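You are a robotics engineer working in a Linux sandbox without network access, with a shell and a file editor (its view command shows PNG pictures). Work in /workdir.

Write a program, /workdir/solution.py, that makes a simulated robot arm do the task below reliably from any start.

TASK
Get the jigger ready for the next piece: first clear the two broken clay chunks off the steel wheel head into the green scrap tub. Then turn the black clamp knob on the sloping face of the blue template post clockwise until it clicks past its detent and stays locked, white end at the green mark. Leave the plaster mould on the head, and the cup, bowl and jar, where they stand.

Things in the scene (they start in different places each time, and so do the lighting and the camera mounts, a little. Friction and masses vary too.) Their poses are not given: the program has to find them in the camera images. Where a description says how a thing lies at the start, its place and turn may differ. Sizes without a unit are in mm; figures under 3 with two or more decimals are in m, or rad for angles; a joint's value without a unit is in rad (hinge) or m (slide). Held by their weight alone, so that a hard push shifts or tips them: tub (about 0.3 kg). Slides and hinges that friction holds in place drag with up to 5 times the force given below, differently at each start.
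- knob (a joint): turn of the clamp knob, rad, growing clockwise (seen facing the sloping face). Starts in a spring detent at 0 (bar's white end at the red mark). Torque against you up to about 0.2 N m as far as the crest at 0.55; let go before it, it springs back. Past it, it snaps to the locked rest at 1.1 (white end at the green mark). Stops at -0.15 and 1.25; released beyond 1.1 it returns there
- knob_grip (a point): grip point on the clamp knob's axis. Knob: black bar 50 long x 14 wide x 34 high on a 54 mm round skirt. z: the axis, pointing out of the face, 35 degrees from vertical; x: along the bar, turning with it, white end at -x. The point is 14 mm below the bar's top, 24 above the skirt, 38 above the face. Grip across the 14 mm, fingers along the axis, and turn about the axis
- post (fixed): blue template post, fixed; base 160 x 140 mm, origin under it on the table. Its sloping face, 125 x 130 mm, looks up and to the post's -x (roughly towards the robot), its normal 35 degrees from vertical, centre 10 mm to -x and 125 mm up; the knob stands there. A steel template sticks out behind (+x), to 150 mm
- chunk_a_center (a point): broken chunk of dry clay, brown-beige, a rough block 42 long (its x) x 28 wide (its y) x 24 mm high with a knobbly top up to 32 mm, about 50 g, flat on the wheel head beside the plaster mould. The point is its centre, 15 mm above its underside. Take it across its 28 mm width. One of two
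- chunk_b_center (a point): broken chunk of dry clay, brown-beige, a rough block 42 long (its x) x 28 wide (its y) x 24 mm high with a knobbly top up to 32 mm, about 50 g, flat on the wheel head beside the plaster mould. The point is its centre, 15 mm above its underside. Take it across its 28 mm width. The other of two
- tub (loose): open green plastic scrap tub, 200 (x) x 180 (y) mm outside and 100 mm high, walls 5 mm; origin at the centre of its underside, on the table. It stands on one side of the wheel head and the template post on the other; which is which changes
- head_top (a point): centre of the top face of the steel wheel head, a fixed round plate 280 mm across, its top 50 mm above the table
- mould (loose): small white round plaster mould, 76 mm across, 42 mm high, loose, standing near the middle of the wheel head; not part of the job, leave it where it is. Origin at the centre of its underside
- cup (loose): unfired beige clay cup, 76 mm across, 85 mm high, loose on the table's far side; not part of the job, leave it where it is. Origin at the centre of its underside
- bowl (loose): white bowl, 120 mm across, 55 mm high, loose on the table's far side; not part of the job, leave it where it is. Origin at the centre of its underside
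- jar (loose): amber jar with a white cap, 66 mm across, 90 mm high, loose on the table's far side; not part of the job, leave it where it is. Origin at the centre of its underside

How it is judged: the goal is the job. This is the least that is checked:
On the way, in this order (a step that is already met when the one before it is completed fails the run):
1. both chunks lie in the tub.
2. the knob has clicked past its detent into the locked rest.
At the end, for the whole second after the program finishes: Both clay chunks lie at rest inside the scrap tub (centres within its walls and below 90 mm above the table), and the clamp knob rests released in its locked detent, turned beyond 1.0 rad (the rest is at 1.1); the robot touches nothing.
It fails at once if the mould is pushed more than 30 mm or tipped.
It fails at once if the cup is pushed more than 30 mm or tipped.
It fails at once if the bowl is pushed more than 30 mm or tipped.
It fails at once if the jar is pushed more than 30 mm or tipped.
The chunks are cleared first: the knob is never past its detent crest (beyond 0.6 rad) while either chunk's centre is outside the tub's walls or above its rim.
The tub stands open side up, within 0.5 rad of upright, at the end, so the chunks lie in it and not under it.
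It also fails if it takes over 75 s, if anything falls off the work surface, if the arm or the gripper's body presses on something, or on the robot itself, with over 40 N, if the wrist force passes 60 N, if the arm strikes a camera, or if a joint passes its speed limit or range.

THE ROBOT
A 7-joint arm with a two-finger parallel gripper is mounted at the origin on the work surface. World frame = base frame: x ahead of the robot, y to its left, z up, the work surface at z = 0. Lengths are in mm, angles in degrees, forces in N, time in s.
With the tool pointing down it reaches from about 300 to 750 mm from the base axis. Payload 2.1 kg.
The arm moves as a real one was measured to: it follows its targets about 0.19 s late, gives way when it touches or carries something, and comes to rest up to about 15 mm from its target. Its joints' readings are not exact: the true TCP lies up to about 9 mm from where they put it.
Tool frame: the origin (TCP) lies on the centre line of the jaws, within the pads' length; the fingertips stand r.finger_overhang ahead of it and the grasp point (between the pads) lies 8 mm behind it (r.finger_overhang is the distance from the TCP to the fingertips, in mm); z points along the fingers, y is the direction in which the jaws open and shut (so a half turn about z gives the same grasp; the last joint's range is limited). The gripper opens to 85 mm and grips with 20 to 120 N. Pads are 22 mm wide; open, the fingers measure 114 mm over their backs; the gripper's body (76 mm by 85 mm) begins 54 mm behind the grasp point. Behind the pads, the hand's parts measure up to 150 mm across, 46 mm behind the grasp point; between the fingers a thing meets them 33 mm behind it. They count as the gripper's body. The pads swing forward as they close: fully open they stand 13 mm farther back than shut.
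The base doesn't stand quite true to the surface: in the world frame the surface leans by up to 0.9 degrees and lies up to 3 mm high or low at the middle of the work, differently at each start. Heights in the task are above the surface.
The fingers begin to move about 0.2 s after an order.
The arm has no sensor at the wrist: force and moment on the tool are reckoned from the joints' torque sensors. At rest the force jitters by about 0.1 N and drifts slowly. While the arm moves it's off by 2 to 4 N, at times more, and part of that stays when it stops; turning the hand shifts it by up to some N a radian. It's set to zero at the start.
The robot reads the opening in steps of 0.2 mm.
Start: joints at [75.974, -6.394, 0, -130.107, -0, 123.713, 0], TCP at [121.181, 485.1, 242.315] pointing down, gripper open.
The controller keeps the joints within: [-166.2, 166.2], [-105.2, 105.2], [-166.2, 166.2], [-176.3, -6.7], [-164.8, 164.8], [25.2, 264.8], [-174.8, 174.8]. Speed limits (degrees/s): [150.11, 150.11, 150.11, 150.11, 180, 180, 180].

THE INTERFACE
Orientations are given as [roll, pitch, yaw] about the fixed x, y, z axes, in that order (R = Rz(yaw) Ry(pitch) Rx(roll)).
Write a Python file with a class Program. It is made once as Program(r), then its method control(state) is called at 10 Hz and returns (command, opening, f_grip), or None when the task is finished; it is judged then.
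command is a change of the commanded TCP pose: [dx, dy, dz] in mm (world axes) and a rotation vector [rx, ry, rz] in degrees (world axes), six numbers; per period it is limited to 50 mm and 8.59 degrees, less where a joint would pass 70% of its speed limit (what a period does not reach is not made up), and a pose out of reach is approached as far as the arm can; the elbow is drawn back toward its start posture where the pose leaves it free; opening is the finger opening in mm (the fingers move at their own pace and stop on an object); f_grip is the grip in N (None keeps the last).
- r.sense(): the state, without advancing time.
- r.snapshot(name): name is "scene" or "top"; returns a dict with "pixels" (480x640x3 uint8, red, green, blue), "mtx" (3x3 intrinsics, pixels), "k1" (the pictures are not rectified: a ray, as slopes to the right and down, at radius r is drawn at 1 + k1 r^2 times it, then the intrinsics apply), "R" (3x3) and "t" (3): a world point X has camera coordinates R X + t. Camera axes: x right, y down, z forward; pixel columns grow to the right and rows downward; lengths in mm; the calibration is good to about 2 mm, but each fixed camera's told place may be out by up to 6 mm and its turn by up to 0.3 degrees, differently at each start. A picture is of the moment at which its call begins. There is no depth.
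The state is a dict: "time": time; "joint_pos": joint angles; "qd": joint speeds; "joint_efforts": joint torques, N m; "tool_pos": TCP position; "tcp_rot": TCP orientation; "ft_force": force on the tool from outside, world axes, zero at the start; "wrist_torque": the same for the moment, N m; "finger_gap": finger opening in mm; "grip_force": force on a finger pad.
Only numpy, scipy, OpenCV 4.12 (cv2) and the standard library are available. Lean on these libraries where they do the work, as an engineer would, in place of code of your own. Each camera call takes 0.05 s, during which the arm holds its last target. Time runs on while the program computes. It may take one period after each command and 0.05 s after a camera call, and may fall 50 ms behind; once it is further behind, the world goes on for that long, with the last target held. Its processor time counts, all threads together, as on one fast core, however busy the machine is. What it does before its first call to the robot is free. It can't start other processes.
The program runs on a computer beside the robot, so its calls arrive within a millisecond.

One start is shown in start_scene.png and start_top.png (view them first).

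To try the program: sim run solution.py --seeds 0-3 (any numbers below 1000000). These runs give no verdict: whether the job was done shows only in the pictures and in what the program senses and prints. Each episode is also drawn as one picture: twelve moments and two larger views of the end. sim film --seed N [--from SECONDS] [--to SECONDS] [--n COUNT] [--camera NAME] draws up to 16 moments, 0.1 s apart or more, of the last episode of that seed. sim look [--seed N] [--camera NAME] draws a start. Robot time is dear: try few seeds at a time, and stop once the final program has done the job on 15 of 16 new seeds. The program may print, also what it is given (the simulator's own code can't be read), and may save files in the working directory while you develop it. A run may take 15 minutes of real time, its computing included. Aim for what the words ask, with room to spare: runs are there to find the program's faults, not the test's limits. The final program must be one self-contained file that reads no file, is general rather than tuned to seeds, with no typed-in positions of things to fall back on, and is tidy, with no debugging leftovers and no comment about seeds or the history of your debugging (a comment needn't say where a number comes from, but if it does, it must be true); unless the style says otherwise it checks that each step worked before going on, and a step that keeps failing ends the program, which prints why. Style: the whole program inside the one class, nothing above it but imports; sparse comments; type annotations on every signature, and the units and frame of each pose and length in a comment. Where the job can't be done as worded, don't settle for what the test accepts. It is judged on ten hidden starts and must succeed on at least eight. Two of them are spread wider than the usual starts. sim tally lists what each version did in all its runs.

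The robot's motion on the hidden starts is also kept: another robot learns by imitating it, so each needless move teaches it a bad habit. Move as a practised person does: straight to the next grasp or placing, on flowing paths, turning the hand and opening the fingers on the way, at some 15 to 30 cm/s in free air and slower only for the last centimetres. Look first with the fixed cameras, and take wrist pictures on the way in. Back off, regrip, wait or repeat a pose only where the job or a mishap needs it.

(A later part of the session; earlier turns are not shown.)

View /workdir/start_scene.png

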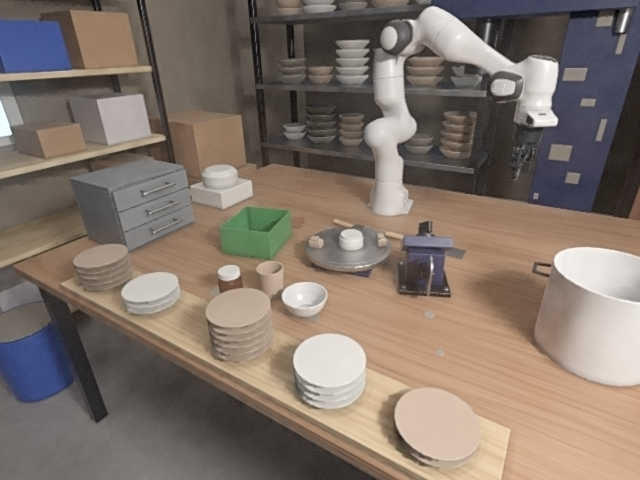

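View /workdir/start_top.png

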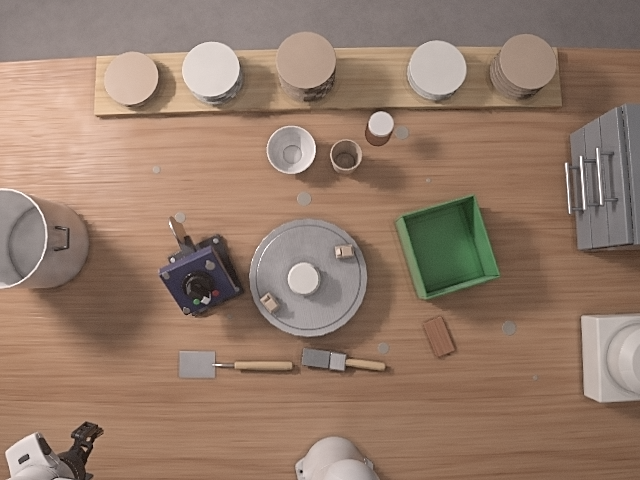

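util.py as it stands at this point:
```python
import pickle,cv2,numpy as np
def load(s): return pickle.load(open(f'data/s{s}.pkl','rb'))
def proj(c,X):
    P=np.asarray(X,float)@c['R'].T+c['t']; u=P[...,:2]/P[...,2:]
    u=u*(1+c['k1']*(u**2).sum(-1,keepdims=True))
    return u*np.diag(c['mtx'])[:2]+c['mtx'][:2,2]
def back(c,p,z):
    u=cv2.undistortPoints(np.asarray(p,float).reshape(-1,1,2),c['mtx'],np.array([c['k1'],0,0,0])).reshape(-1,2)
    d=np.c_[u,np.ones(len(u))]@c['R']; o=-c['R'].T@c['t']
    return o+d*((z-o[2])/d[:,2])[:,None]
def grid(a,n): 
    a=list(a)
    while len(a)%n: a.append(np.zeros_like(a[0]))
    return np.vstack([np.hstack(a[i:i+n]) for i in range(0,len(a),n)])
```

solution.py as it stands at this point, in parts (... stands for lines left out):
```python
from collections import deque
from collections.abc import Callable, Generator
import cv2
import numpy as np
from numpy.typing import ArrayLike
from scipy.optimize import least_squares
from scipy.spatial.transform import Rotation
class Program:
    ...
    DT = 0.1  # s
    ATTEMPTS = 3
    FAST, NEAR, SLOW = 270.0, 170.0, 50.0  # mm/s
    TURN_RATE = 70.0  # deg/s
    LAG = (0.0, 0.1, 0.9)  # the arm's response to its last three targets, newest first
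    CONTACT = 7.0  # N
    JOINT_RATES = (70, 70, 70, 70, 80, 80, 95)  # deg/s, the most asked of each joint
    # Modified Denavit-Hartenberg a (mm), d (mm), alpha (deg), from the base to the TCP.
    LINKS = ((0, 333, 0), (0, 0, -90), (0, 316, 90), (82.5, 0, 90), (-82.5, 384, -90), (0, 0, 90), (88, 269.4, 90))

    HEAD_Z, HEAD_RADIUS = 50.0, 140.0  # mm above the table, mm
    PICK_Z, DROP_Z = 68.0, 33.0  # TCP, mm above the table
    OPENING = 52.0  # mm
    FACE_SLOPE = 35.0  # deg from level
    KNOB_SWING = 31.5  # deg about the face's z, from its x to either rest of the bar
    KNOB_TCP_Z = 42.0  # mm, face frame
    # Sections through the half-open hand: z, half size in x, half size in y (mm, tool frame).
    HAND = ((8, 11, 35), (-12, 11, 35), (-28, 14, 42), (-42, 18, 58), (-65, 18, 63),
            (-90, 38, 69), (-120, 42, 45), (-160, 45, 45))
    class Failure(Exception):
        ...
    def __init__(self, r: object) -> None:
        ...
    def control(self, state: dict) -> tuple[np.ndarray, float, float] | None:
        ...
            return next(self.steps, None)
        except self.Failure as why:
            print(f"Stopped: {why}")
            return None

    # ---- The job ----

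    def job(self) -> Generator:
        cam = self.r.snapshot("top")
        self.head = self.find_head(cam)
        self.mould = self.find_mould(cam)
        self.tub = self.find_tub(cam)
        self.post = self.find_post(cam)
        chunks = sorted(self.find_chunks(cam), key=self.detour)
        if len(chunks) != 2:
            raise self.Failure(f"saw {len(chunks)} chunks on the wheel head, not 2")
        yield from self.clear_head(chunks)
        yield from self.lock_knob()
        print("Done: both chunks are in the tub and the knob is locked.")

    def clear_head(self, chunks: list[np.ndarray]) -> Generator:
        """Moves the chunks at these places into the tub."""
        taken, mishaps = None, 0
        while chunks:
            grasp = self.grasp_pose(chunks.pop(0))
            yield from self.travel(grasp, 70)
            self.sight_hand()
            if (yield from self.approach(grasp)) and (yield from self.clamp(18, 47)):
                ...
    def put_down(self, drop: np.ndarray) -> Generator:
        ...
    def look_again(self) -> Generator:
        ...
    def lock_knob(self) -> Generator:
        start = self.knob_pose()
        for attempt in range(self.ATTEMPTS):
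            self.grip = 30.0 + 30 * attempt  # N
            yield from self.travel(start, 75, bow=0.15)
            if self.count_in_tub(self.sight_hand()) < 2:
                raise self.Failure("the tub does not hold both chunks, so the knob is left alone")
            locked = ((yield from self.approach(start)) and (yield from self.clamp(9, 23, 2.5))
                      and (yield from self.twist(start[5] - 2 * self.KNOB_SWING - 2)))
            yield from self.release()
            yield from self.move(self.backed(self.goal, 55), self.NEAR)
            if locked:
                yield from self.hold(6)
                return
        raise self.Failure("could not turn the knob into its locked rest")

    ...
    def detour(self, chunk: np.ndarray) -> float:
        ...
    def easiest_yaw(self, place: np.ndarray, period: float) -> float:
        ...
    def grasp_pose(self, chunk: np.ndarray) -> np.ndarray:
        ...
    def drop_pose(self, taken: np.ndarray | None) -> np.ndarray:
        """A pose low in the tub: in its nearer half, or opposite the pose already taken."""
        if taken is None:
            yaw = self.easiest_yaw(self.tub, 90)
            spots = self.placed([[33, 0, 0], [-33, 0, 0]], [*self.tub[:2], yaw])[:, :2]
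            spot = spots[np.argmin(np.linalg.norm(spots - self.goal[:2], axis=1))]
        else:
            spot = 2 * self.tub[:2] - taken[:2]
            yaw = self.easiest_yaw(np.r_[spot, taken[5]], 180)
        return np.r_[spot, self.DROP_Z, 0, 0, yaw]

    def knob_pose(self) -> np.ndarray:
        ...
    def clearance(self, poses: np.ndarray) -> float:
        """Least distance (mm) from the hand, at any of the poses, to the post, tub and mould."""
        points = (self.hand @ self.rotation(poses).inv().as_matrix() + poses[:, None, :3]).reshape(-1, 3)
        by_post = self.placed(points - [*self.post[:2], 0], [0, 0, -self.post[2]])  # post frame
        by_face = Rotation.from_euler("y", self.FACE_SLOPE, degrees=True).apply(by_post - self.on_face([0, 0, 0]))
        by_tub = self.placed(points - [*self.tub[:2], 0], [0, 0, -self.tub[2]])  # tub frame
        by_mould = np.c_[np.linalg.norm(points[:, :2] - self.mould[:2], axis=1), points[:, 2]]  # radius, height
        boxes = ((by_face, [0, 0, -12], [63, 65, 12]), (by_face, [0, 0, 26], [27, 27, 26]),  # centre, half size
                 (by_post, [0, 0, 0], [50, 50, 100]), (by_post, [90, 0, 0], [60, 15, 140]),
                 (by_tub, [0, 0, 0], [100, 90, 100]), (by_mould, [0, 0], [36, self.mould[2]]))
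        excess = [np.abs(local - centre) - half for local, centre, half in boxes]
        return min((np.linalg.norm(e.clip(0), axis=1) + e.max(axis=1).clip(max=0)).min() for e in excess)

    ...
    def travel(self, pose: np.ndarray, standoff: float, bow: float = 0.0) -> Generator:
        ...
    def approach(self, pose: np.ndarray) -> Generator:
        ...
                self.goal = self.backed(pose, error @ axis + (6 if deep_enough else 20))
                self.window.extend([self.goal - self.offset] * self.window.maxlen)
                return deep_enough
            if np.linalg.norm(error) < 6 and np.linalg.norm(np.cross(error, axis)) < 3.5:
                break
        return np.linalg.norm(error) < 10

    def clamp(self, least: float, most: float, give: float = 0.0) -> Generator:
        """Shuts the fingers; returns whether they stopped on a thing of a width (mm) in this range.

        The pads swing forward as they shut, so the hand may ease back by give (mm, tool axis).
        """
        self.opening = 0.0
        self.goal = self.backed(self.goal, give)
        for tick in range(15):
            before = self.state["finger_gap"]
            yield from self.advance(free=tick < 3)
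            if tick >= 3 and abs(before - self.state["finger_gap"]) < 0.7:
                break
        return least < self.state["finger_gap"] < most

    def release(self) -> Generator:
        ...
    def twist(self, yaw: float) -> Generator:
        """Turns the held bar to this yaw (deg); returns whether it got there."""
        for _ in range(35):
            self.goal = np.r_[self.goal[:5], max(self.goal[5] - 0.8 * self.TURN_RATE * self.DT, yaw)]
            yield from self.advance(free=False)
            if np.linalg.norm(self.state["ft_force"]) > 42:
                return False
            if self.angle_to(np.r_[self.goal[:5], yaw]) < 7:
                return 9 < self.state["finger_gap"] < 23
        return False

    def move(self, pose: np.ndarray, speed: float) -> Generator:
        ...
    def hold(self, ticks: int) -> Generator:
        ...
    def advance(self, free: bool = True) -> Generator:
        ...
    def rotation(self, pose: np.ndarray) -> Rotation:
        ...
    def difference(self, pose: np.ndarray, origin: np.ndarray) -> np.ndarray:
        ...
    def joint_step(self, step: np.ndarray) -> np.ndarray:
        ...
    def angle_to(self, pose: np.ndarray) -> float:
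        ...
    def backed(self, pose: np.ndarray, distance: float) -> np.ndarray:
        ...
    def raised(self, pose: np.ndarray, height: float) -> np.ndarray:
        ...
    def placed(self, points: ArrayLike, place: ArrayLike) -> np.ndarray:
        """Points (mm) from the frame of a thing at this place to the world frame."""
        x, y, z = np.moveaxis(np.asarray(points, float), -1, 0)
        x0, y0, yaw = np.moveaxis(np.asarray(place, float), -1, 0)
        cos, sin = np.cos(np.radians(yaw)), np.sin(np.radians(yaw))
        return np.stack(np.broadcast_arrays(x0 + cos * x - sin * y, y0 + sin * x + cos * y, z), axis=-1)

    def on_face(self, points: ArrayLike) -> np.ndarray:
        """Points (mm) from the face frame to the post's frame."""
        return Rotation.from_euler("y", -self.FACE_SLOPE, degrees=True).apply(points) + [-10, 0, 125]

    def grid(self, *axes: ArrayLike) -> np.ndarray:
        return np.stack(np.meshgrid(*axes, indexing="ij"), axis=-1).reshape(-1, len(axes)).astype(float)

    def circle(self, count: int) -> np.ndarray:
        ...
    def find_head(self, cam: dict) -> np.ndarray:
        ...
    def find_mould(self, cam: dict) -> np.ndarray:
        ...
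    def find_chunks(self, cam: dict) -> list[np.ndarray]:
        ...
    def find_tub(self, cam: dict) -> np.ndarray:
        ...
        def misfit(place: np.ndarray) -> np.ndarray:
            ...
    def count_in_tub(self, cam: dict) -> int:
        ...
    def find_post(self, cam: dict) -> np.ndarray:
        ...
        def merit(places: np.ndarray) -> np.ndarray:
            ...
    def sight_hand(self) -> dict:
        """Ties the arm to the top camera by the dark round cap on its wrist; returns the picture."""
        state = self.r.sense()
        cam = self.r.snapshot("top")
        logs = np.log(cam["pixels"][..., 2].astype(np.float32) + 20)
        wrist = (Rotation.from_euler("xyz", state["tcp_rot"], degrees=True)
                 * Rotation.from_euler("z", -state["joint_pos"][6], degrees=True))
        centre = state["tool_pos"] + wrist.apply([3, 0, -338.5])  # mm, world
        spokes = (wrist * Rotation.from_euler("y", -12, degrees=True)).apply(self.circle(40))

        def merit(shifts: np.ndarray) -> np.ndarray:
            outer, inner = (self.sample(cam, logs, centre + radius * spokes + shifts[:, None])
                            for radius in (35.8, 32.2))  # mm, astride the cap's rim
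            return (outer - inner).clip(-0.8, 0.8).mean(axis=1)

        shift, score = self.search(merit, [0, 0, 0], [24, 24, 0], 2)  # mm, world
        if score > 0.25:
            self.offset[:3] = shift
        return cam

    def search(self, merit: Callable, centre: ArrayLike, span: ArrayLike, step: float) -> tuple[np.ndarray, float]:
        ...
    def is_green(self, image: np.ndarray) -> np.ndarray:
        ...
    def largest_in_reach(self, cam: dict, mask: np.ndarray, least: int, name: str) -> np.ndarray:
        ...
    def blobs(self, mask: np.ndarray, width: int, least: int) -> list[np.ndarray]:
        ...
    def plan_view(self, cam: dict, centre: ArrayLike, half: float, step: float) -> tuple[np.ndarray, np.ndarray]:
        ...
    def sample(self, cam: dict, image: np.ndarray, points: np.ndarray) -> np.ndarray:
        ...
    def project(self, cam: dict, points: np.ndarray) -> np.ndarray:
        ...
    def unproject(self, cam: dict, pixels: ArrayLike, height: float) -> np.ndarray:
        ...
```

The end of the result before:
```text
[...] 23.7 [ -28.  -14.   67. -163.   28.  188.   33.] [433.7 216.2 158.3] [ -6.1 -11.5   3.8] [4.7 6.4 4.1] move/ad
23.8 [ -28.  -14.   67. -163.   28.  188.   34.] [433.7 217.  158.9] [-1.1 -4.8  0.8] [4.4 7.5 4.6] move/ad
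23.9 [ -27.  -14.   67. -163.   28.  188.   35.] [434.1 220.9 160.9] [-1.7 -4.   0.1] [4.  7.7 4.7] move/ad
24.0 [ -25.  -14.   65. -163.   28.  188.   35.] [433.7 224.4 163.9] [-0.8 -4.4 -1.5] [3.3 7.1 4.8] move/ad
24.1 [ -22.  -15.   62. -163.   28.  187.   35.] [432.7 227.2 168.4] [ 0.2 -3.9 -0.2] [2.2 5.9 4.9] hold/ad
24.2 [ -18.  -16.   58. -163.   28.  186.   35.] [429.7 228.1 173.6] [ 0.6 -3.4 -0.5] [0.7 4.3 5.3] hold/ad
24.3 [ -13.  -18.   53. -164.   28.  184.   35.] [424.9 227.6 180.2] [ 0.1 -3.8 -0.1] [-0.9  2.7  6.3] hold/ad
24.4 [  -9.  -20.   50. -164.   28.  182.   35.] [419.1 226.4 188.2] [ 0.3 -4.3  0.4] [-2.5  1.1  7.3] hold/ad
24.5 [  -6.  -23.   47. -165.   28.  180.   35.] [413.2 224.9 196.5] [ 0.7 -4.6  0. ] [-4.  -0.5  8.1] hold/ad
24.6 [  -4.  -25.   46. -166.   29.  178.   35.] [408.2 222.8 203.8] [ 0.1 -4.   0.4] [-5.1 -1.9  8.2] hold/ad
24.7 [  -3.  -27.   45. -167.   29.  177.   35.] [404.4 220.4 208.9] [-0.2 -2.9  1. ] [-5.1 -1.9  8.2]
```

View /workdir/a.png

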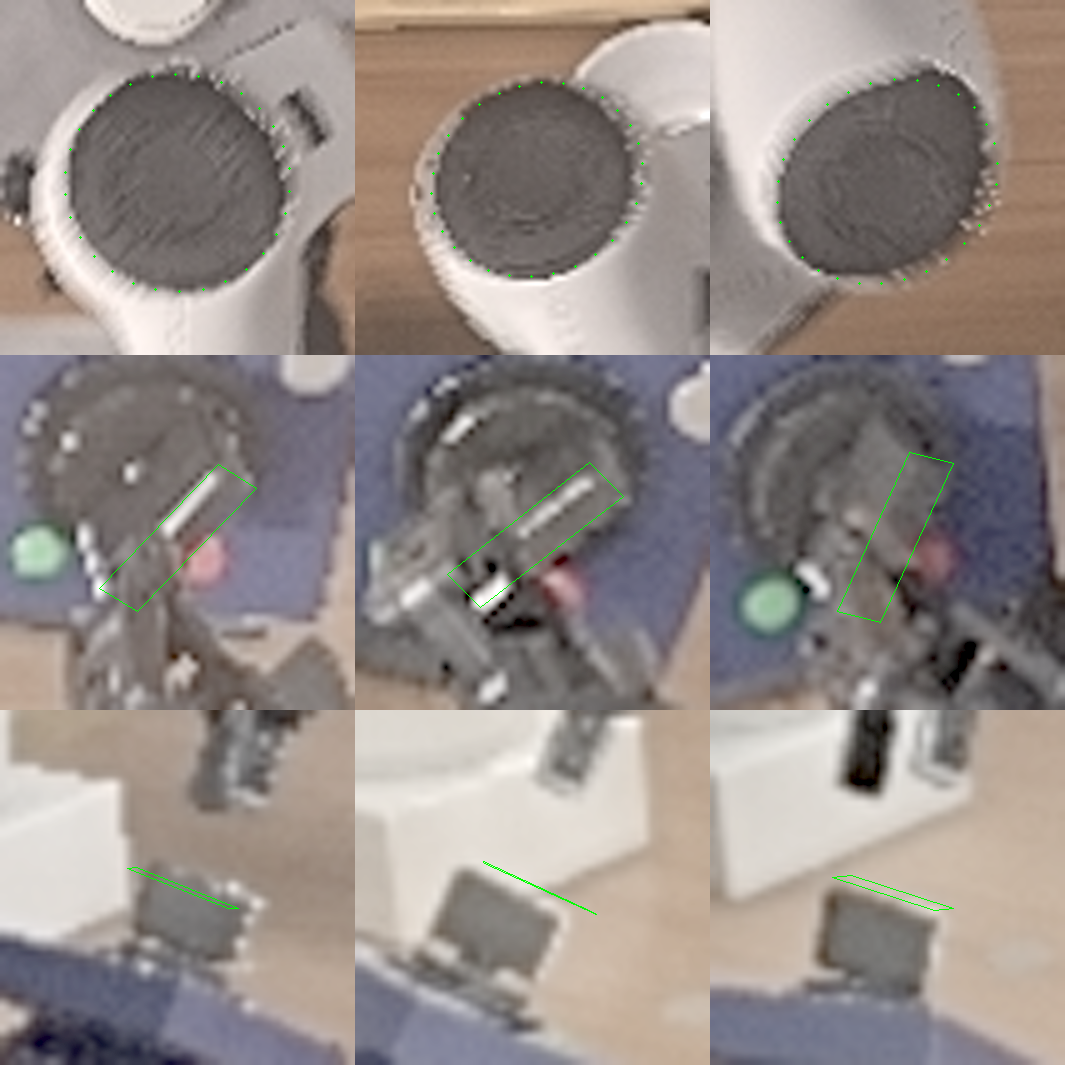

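```bash
cd /workdir; python3 - <<'E'
s=open('solution.py').read()
def rep(a,b):
    global s
    assert a in s,a
    s=s.replace(a,b)
a=s.index("        for _ in range(35):");b=s.index("    def move(")
s=s[:a]+'''        end = np.r_[self.goal[:5], yaw]  # pose
        for _ in range(50):
            if np.linalg.norm(self.state["ft_force"]) < 25:
                self.goal = np.r_[end[:5], max(self.goal[5] - 0.8 * self.TURN_RATE * self.DT, yaw)]
            yield from self.advance(free=False)
            if self.angle_to(end) < 7:
                return 9 < self.state["finger_gap"] < 23
        return False

'''+s[b:]
rep("self.clamp(9, 23, 2.5)","self.clamp(9, 23)")
rep(''', give: float = 0.0) -> Generator:
        """Shuts the fingers; returns whether they stopped on a thing of a width (mm) in this range.

        The pads swing forward as they shut, so the hand may ease back by give (mm, tool axis).
        """
''',''') -> Generator:
        """Shuts the fingers; returns whether they stopped on a thing of a width (mm) in this range."""
''')
rep("self.backed(self.goal, give)","self.backed(self.goal, 2.5)  # mm: the pads swing forward as they shut")
rep("68.0, 33.0","67.0, 33.0")
rep("(35.8, 32.2)","(36.3, 31.7)")
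rep("if score > 0.25","if score > 0.2")
rep("[[33, 0, 0], [-33, 0, 0]], [*self.tub[:2], yaw])[:, :2]","[[35, 0, 0], [-35, 0, 0]], [*self.tub[:2], yaw])[:, :2]  # mm, world")
rep('''    def on_face(self, points: ArrayLike) -> np.ndarray:
''','''    def on_face(self, points: ArrayLike) -> np.ndarray:
''')
rep("self.head = self.find_head(cam)\n        self.mould = self.find_mould(cam)\n        self.tub = self.find_tub(cam)\n        self.post = self.find_post(cam)","self.head = self.find_head(cam)  # mm, world\n        self.mould = self.find_mould(cam)  # mm, world\n        self.tub = self.find_tub(cam)  # place\n        self.post = self.find_post(cam)  # place")
rep("# centre, half size","# centre, half size (mm)")
open('solution.py','w').write(s)
E
sed -n 1,300p solution.py; sim run solution.py --seeds 200-207
```

```text
from collections import deque
from collections.abc import Callable, Generator

import cv2
import numpy as np
from numpy.typing import ArrayLike
from scipy.optimize import least_squares
from scipy.spatial.transform import Rotation


class Program:
    """Clears two clay chunks into the scrap tub, then locks the clamp knob.

    Lengths are in mm, angles in degrees and forces in N, in the world frame unless noted.
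    A pose is the TCP's [x, y, z, tilt_x, tilt_y, yaw]: the tool points down, is turned by yaw
    and is then leaned by the rotation vector (tilt_x, tilt_y, 0).
    A place is a thing's [x, y, yaw] on the table.
    The face frame sits at the centre of the post's sloping face: x uphill, z out of the face.
    """

    DT = 0.1  # s
    ATTEMPTS = 3
    FAST, NEAR, SLOW = 270.0, 170.0, 50.0  # mm/s
    TURN_RATE = 70.0  # deg/s
    LAG = (0.0, 0.1, 0.9)  # the arm's response to its last three targets, newest first
    CONTACT = 7.0  # N
    JOINT_RATES = (70, 70, 70, 70, 80, 80, 95)  # deg/s, the most asked of each joint
    # Modified Denavit-Hartenberg a (mm), d (mm), alpha (deg), from the base to the TCP.
    LINKS = ((0, 333, 0), (0, 0, -90), (0, 316, 90), (82.5, 0, 90), (-82.5, 384, -90), (0, 0, 90), (88, 269.4, 90))

    HEAD_Z, HEAD_RADIUS = 50.0, 140.0  # mm above the table, mm
    PICK_Z, DROP_Z = 67.0, 33.0  # TCP, mm above the table
    OPENING = 52.0  # mm
    FACE_SLOPE = 35.0  # deg from level
    KNOB_SWING = 31.5  # deg about the face's z, from its x to either rest of the bar
    KNOB_TCP_Z = 42.0  # mm, face frame
    # Sections through the half-open hand: z, half size in x, half size in y (mm, tool frame).
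    HAND = ((8, 11, 35), (-12, 11, 35), (-28, 14, 42), (-42, 18, 58), (-65, 18, 63),
            (-90, 38, 69), (-120, 42, 45), (-160, 45, 45))

    class Failure(Exception):
        pass

    def __init__(self, r: object) -> None:
        cv2.setNumThreads(1)
        self.hand = np.array([(i * x, j * y, z) for z, x, y in self.HAND
                              for i in (-1, 0, 1) for j in (-1, -0.5, 0, 0.5, 1)])  # mm, tool frame
        self.r = r
        self.state = r.sense()
        self.goal = np.r_[self.state["tool_pos"], 0, 0, self.state["tcp_rot"][2]]  # pose
        self.sent = self.goal.copy()  # pose last commanded
        self.window = deque([self.goal] * 5, maxlen=5)  # poses, averaged to round the corners
        self.targets = deque([self.goal] * len(self.LAG), maxlen=len(self.LAG))  # poses, before the trim
        self.under_way = deque([np.zeros(7)] * 2, maxlen=2)  # deg, joint steps sent but not yet made
        self.offset = np.zeros(6)  # pose of the hand as seen, less its pose by the joints
        self.trim = np.zeros(3)  # mm, world: makes up for the arm's friction and sag
        self.opening, self.grip = self.OPENING, 30.0  # mm, N
        self.steps = self.job()

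    def control(self, state: dict) -> tuple[np.ndarray, float, float] | None:
        self.state = state
        try:
            return next(self.steps, None)
        except self.Failure as why:
            print(f"Stopped: {why}")
            return None

    # ---- The job ----

    def job(self) -> Generator:
        cam = self.r.snapshot("top")
        self.head = self.find_head(cam)  # mm, world
        self.mould = self.find_mould(cam)  # mm, world
        self.tub = self.find_tub(cam)  # place
        self.post = self.find_post(cam)  # place
        chunks = sorted(self.find_chunks(cam), key=self.detour)
        if len(chunks) != 2:
            raise self.Failure(f"saw {len(chunks)} chunks on the wheel head, not 2")
        yield from self.clear_head(chunks)
        yield from self.lock_knob()
        print("Done: both chunks are in the tub and the knob is locked.")

    def clear_head(self, chunks: list[np.ndarray]) -> Generator:
        """Moves the chunks at these places into the tub."""
        taken, mishaps = None, 0
        while chunks:
            grasp = self.grasp_pose(chunks.pop(0))
            yield from self.travel(grasp, 70)
            self.sight_hand()
            if (yield from self.approach(grasp)) and (yield from self.clamp(18, 47)):
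                drop = self.drop_pose(taken)
                if (yield from self.put_down(drop)):
                    taken = drop
                    continue
            mishaps += 1
            chunks = yield from self.look_again()
            if chunks and mishaps > self.ATTEMPTS:
                raise self.Failure("keep missing or losing the chunks")

    def put_down(self, drop: np.ndarray) -> Generator:
        """Lets the chunk go at this pose; returns whether it was still held above the tub."""
        yield from self.travel(drop, 100)
        if self.state["finger_gap"] < 12:
            return False
        yield from self.move(self.backed(drop, 60), self.FAST)
        yield from self.move(drop, self.NEAR)
        yield from self.hold(4)
        yield from self.release()
        return True

    def look_again(self) -> Generator:
        """Takes the hand out of the view of the head; returns the places of the chunks on it."""
        yield from self.release()
        yield from self.travel(np.r_[self.tub[:2], 200, 0, 0, self.easiest_yaw(self.tub, 30)], 0)
        yield from self.hold(6)
        cam = self.r.snapshot("top")
        self.mould = self.find_mould(cam)
        return self.find_chunks(cam)

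    def lock_knob(self) -> Generator:
        start = self.knob_pose()
        for attempt in range(self.ATTEMPTS):
            self.grip = 30.0 + 30 * attempt  # N
            yield from self.travel(start, 75, bow=0.15)
            if self.count_in_tub(self.sight_hand()) < 2:
                raise self.Failure("the tub does not hold both chunks, so the knob is left alone")
            locked = ((yield from self.approach(start)) and (yield from self.clamp(9, 23))
                      and (yield from self.twist(start[5] - 2 * self.KNOB_SWING - 2)))
            yield from self.release()
            yield from self.move(self.backed(self.goal, 55), self.NEAR)
            if locked:
                yield from self.hold(6)
                return
        raise self.Failure("could not turn the knob into its locked rest")

    # ---- Planning ----

    def detour(self, chunk: np.ndarray) -> float:
        """Path length (mm) added by fetching the chunk at this place first."""
        return np.linalg.norm(chunk[:2] - self.goal[:2]) - np.linalg.norm(chunk[:2] - self.tub[:2])

    def easiest_yaw(self, place: np.ndarray, period: float) -> float:
        """Of the place's yaws, a period (deg) apart, the one needing least turning now and later."""
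        bearing = np.degrees(np.arctan2(place[1], place[0]))
        yaws = place[2] + period * np.arange(-12, 13)
        yaws = yaws[np.abs(yaws - bearing) < 145]
        return yaws[np.argmin(np.abs(yaws - self.goal[5]) + 0.6 * np.abs(yaws - self.post[2] - self.KNOB_SWING))]

    def grasp_pose(self, chunk: np.ndarray) -> np.ndarray:
        """The pose across the chunk's width, leaned only as far as its neighbours demand."""
        yaw = self.easiest_yaw(chunk, 180)
        poses, merits = [], []
        for roll, pitch in self.grid([0, -7, 7, -14, 14], [0, -12, 12, -24, 24]):  # deg, about the chunk's x, y
            tilt = self.placed([roll, pitch, 0], [0, 0, yaw])[:2]
            pose = np.r_[chunk[:2], self.PICK_Z + 0.25 * abs(roll), tilt, yaw]
            room = self.clearance(np.linspace(pose, self.backed(pose, 75), 6))
            if room >= 8 and not poses:
                return pose
            poses.append(pose)
            merits.append(min(room, 8) - 0.3 * abs(roll) - 0.12 * abs(pitch))
        return poses[np.argmax(merits)]

    def drop_pose(self, taken: np.ndarray | None) -> np.ndarray:
        """A pose low in the tub: in its nearer half, or opposite the pose already taken."""
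        if taken is None:
            yaw = self.easiest_yaw(self.tub, 90)
            spots = self.placed([[35, 0, 0], [-35, 0, 0]], [*self.tub[:2], yaw])[:, :2]  # mm, world
            spot = spots[np.argmin(np.linalg.norm(spots - self.goal[:2], axis=1))]
        else:
            spot = 2 * self.tub[:2] - taken[:2]
            yaw = self.easiest_yaw(np.r_[spot, taken[5]], 180)
        return np.r_[spot, self.DROP_Z, 0, 0, yaw]

    def knob_pose(self) -> np.ndarray:
        """The pose on the unlocked bar, with the hand half turned if the last joint would near its stop."""
        x, y, yaw = self.post
        tilt = self.placed([0, -self.FACE_SLOPE, 0], [0, 0, yaw])[:2]
        askew = np.degrees(np.arctan2(y, x)) - yaw
        flip = 180 * np.sign(askew) * (abs(askew) > 60)
        return np.r_[self.placed(self.on_face([0, 0, self.KNOB_TCP_Z]), self.post), tilt, yaw + self.KNOB_SWING + flip]

    def clearance(self, poses: np.ndarray) -> float:
        """Least distance (mm) from the hand, at any of the poses, to the post, tub and mould."""
        points = (self.hand @ self.rotation(poses).inv().as_matrix() + poses[:, None, :3]).reshape(-1, 3)
        by_post = self.placed(points - [*self.post[:2], 0], [0, 0, -self.post[2]])  # post frame
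        by_face = Rotation.from_euler("y", self.FACE_SLOPE, degrees=True).apply(by_post - self.on_face([0, 0, 0]))
        by_tub = self.placed(points - [*self.tub[:2], 0], [0, 0, -self.tub[2]])  # tub frame
        by_mould = np.c_[np.linalg.norm(points[:, :2] - self.mould[:2], axis=1), points[:, 2]]  # radius, height
        boxes = ((by_face, [0, 0, -12], [63, 65, 12]), (by_face, [0, 0, 26], [27, 27, 26]),  # centre, half size (mm)
                 (by_post, [0, 0, 0], [50, 50, 100]), (by_post, [90, 0, 0], [60, 15, 140]),
                 (by_tub, [0, 0, 0], [100, 90, 100]), (by_mould, [0, 0], [36, self.mould[2]]))
        excess = [np.abs(local - centre) - half for local, centre, half in boxes]
        return min((np.linalg.norm(e.clip(0), axis=1) + e.max(axis=1).clip(max=0)).min() for e in excess)

    # ---- Motion ----

    def travel(self, pose: np.ndarray, standoff: float, bow: float = 0.0) -> Generator:
        """Goes by the lowest clear arch to a point at least standoff (mm) back along the pose's axis.

        The path bends away from the base by the share bow of its length.
        """
        for height in range(150, 271, 15):  # mm above the table
            leave, enter = self.raised(self.goal, height), self.raised(self.backed(pose, standoff), height)
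            middle = (leave + enter) / 2
            middle[0] += bow * np.linalg.norm((enter - leave)[:2])
            if self.clearance(np.r_[np.linspace(leave, middle, 8), np.linspace(middle, enter, 8)]) > 35:
                break
        for corner in (leave, middle, enter) if bow else (leave, enter):
            yield from self.move(corner, self.FAST)

    def approach(self, pose: np.ndarray) -> Generator:
        """Slides in along the tool axis, stopping on contact; returns whether it got deep enough."""
        yield from self.move(self.backed(pose, 40), self.NEAR)
        axis = self.rotation(pose).apply([0, 0, 1])
        unloaded = self.state["ft_force"]
        for _ in range(26):
            left = (pose - self.goal)[:3] @ axis  # mm along the tool axis
            self.goal = self.backed(pose, max(left - self.SLOW * self.DT, 0))
            yield from self.advance()
            error = (pose - self.offset)[:3] - self.state["tool_pos"]  # mm, world
            if (unloaded - self.state["ft_force"]) @ axis > self.CONTACT:
                deep_enough = error @ axis < 9
                self.goal = self.backed(pose, error @ axis + (6 if deep_enough else 20))
                self.window.extend([self.goal - self.offset] * self.window.maxlen)
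                return deep_enough
            if np.linalg.norm(error) < 6 and np.linalg.norm(np.cross(error, axis)) < 3.5:
                break
        return np.linalg.norm(error) < 10

    def clamp(self, least: float, most: float) -> Generator:
        """Shuts the fingers; returns whether they stopped on a thing of a width (mm) in this range."""
        self.opening = 0.0
        self.goal = self.backed(self.goal, 2.5)  # mm: the pads swing forward as they shut
        for tick in range(15):
            before = self.state["finger_gap"]
            yield from self.advance(free=tick < 3)
            if tick >= 3 and abs(before - self.state["finger_gap"]) < 0.7:
                break
        return least < self.state["finger_gap"] < most

    def release(self) -> Generator:
        self.opening = self.OPENING
        for _ in range(3):
            yield from self.advance(free=False)

    def twist(self, yaw: float) -> Generator:
        """Turns the held bar to this yaw (deg); returns whether it got there."""
        end = np.r_[self.goal[:5], yaw]  # pose
        for _ in range(50):
            if np.linalg.norm(self.state["ft_force"]) < 25:
                self.goal = np.r_[end[:5], max(self.goal[5] - 0.8 * self.TURN_RATE * self.DT, yaw)]
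            yield from self.advance(free=False)
            if self.angle_to(end) < 7:
                return 9 < self.state["finger_gap"] < 23
        return False

    def move(self, pose: np.ndarray, speed: float) -> Generator:
        """Leads the goal straight to the pose at this speed (mm/s); the next move blends in."""
        change = pose - self.goal
        seconds = max(np.linalg.norm(change[:3]) / speed, np.linalg.norm(change[3:]) / self.TURN_RATE)
        for goal in np.linspace(self.goal, pose, int(np.ceil(seconds / self.DT)) + 1)[1:]:
            self.goal = goal
            yield from self.advance()

    def hold(self, ticks: int) -> Generator:
        for _ in range(ticks):
            yield from self.advance()

    def advance(self, free: bool = True) -> Generator:
        """One smoothed step toward the goal, spread over more periods where a joint would race.

        In free air the arm's tracking error is trimmed out; in contact it gives way to the force.
        """
        self.window.append(self.goal - self.offset)
        target = np.mean(self.window, axis=0)  # pose
        while True:
            if free:
                error = self.LAG @ np.array(self.targets)[:, :3] - self.state["tool_pos"]  # mm, world
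                self.trim = (self.trim + 0.2 * error.clip(-8, 8)).clip(-25, 25)
            else:
                force = self.state["ft_force"]  # N, world
                self.trim = self.trim + 0.06 * (force - force.clip(-4, 4))
            last = self.targets[0]
            joints = self.joint_step(self.difference(target, last))
            share = 1 / max(1, np.max(np.abs(joints) / self.JOINT_RATES) / self.DT)
            self.under_way.append(share * joints)
            self.targets.appendleft(last + share * (target - last))
            pose = self.targets[0] + np.r_[self.trim, 0, 0, 0]
            step, self.sent = self.difference(pose, self.sent), pose
            yield step, self.opening, self.grip
            if share > 0.5:
                return

    # ---- Geometry ----

    def rotation(self, pose: np.ndarray) -> Rotation:
        lean = Rotation.from_rotvec(pose[..., 3:] * [1, 1, 0], degrees=True)
        yaw = Rotation.from_rotvec(pose[..., 3:] * [0, 0, 1], degrees=True)
        return lean * yaw * Rotation.from_euler("x", 180, degrees=True)

seed 200: ran (24.27 s, 0.07 s of it while the program computed)
  peaks (forces smoothed over 0.04 s; joint_speed as a share of its limit): {'wrist_N': 21.91, 'joint_speed': 0.46}
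  printed:
    Done: both chunks are in the tub and the knob is locked.
seed 201: ran (23.07 s, 0.07 s of it while the program computed)
  peaks (forces smoothed over 0.04 s; joint_speed as a share of its limit): {'wrist_N': 8.75, 'joint_speed': 0.47}
  printed:
    Done: both chunks are in the tub and the knob is locked.
seed 202: ran (24.74 s, 0.14 s of it while the program computed)
  peaks (forces smoothed over 0.04 s; joint_speed as a share of its limit): {'wrist_N': 8.71, 'joint_speed': 0.36}
  printed:
    Done: both chunks are in the tub and the knob is locked.
seed 203: ran (25.77 s, 0.07 s of it while the program computed)
  peaks (forces smoothed over 0.04 s; joint_speed as a share of its limit): {'wrist_N': 7.66, 'joint_speed': 0.45}
  printed:
    Done: both chunks are in the tub and the knob is locked.
seed 204: ran (22.47 s, 0.07 s of it while the program computed)
  peaks (forces smoothed over 0.04 s; joint_speed as a share of its limit): {'wrist_N': 16.97, 'joint_speed': 0.49}
  printed:
    Done: both chunks are in the tub and the knob is locked.
seed 205: ran (22.75 s, 0.05 s of it while the program computed)
  peaks (forces smoothed over 0.04 s; joint_speed as a share of its limit): {'wrist_N': 14.21, 'joint_speed': 0.27}
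  printed:
    Done: both chunks are in the tub and the knob is locked.
seed 206: ran (24.48 s, 0.08 s of it while the program computed)
  peaks (forces smoothed over 0.04 s; joint_speed as a share of its limit): {'wrist_N': 11.16, 'joint_speed': 0.48}
  printed:
    Done: both chunks are in the tub and the knob is locked.
seed 207: ran (24.25 s, 0.05 s of it while the program computed)
  peaks (forces smoothed over 0.04 s; joint_speed as a share of its limit): {'wrist_N': 8.92, 'joint_speed': 0.32}
  printed:
    Done: both chunks are in the tub and the knob is locked.
seed 200 drawn, picture: /workdir/pics/film_60_200.png
seed 201 drawn, picture: /workdir/pics/film_60_201.png
seed 202 drawn, picture: /workdir/pics/film_60_202.png
seed 203 drawn, picture: /workdir/pics/film_60_203.png
seed 204 drawn, picture: /workdir/pics/film_60_204.png
seed 205 drawn, picture: /workdir/pics/film_60_205.png
seed 206 drawn, picture: /workdir/pics/film_60_206.png
seed 207 drawn, picture: /workdir/pics/film_60_207.png
8 run
```

```bash
cd /workdir; sim run solution.py --seeds 208-215 | grep -v -e drawn -e printed; python3 - <<'E'
from util import *
import glob
A=[];K=[]
for s in range(200,216):
    im=cv2.imread(glob.glob(f'pics/film_*_{s}.png')[0])[675:,:600]
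    t=im[85:345,80:530].copy();cv2.putText(t,str(s),(5,20),0,.7,(0,255,255),2);A.append(t)
    f=im.astype(float);m=((f[...,0]>f[...,2]+3)&(f[...,0]>1.15*f[...,1])).astype(np.uint8);m[:100]=0;m[:,:70]=0;m[:,530:]=0;m[340:]=0
    n,l,st,ce=cv2.connectedComponentsWithStats(cv2.morphologyEx(m,cv2.MORPH_CLOSE,np.ones((5,5))));x,y=ce[1+st[1:,4].argmax()]
    k=cv2.resize(cv2.getRectSubPix(im,(76,76),(x,y+10)),(380,380),interpolation=cv2.INTER_CUBIC);k=(255*(k/255)**.6).astype(np.uint8);cv2.putText(k,str(s),(5,20),0,.7,(0,255,255),2);K.append(k)
cv2.imwrite('a.png',grid(A,4));cv2.imwrite('b.png',grid(K,4))
E
```

View /workdir/a.png

View /workdir/b.png

```text
seed 208: ran (23.75 s, 0.05 s of it while the program computed)
  peaks (forces smoothed over 0.04 s; joint_speed as a share of its limit): {'wrist_N': 7.74, 'joint_speed': 0.53}
    Done: both chunks are in the tub and the knob is locked.
seed 209: ran (23.97 s, 0.07 s of it while the program computed)
  peaks (forces smoothed over 0.04 s; joint_speed as a share of its limit): {'wrist_N': 5.14, 'joint_speed': 0.51}
    Done: both chunks are in the tub and the knob is locked.
seed 210: ran (23.11 s, 0.11 s of it while the program computed)
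  peaks (forces smoothed over 0.04 s; joint_speed as a share of its limit): {'wrist_N': 9.05, 'joint_speed': 0.39}
    Done: both chunks are in the tub and the knob is locked.
seed 211: ran (24.61 s, 0.11 s of it while the program computed)
  peaks (forces smoothed over 0.04 s; joint_speed as a share of its limit): {'wrist_N': 18.18, 'joint_speed': 0.4}
    Done: both chunks are in the tub and the knob is locked.
seed 212: ran (24.77 s, 0.07 s of it while the program computed)
  peaks (forces smoothed over 0.04 s; joint_speed as a share of its limit): {'wrist_N': 9.93, 'joint_speed': 0.35}
    Done: both chunks are in the tub and the knob is locked.
seed 213: ran (23.88 s, 0.08 s of it while the program computed)
  peaks (forces smoothed over 0.04 s; joint_speed as a share of its limit): {'wrist_N': 7.48, 'joint_speed': 0.41}
    Done: both chunks are in the tub and the knob is locked.
seed 214: ran (24.62 s, 0.12 s of it while the program computed)
  peaks (forces smoothed over 0.04 s; joint_speed as a share of its limit): {'wrist_N': 10.97, 'joint_speed': 0.58}
    Done: both chunks are in the tub and the knob is locked.
seed 215: ran (24.0 s, 0.1 s of it while the program computed)
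  peaks (forces smoothed over 0.04 s; joint_speed as a share of its limit): {'wrist_N': 19.65, 'joint_speed': 0.52}
    Done: both chunks are in the tub and the knob is locked.
8 run
```

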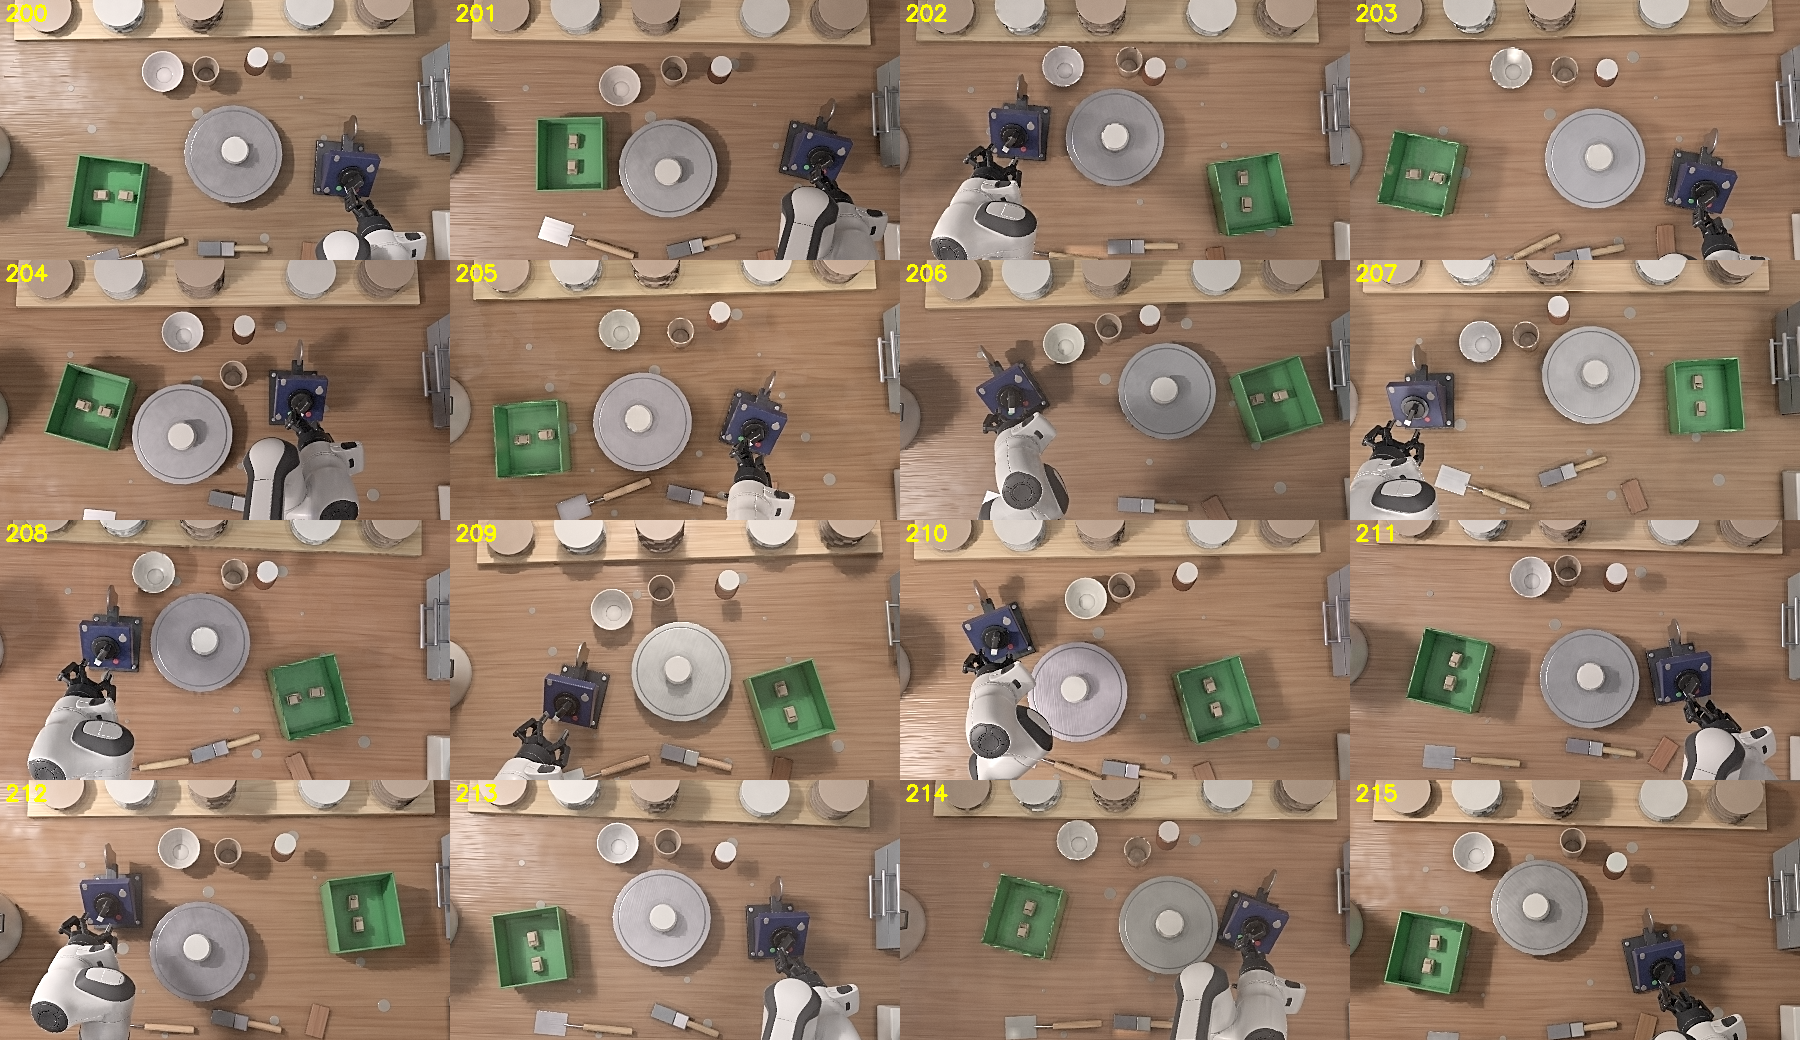

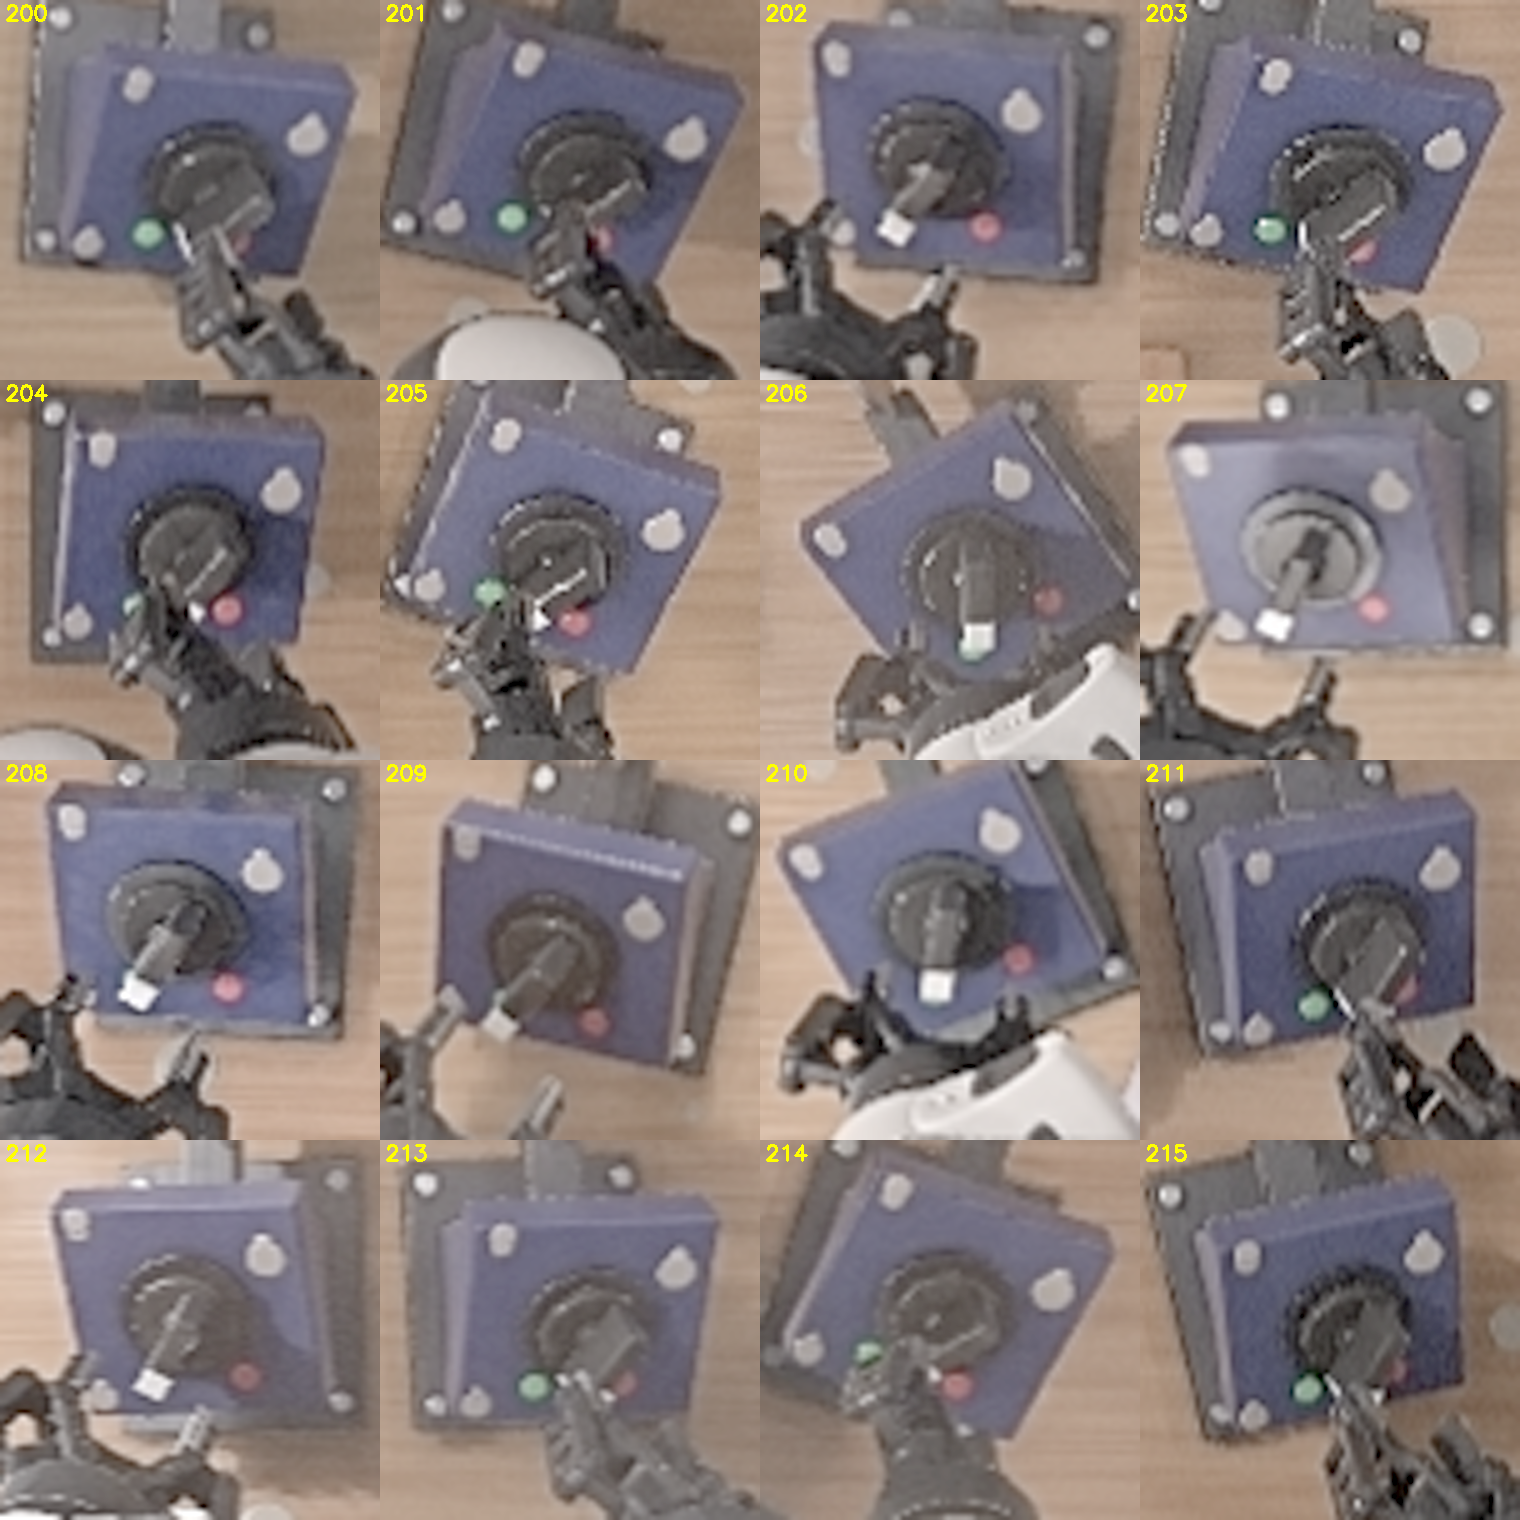

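```bash
cd /workdir; sim tally; grep -nE "open\(|pickle|seed|lambda" solution.py; wc -l solution.py
```

```text
version 1, grab.py: 4 runs, on seeds 0-3; peak wrist force 0 N, highest fall 0 mm
version 2, grab.py: 20 runs, on seeds 4-23; peak wrist force 0 N, highest fall 0 mm
version 3, probe.py: 3 runs, on seeds 0-2; peak wrist force 2 N, highest fall 0 mm
version 4, dev.py: 3 runs, on seeds 0-2; peak wrist force 34 N, highest fall 3 mm
version 5, dev.py: 4 runs, on seeds 0-1,8,11; peak wrist force 28 N, highest fall 4 mm
version 6, dev.py: 3 runs, on seeds 0,8-9; peak wrist force 28 N, highest fall 5 mm
version 7, dev.py: 4 runs, on seeds 3,8,14,16; peak wrist force 5 N, highest fall 6 mm
version 8, dev.py: 2 runs, on seeds 10,13; peak wrist force 62 N, highest fall 4 mm
version 9, dev.py: 1 runs, on seeds 13; peak wrist force 45 N, highest fall 3 mm
version 10, dev.py: 2 runs, on seeds 3,8; peak wrist force 31 N, highest fall 5 mm
version 11, dev.py: 6 runs, on seeds 100-105; peak wrist force 23 N, highest fall 6 mm
version 12, solution.py as it stands: 16 runs, on seeds 200-215; peak wrist force 22 N, highest fall 5 mm
512 solution.py
```

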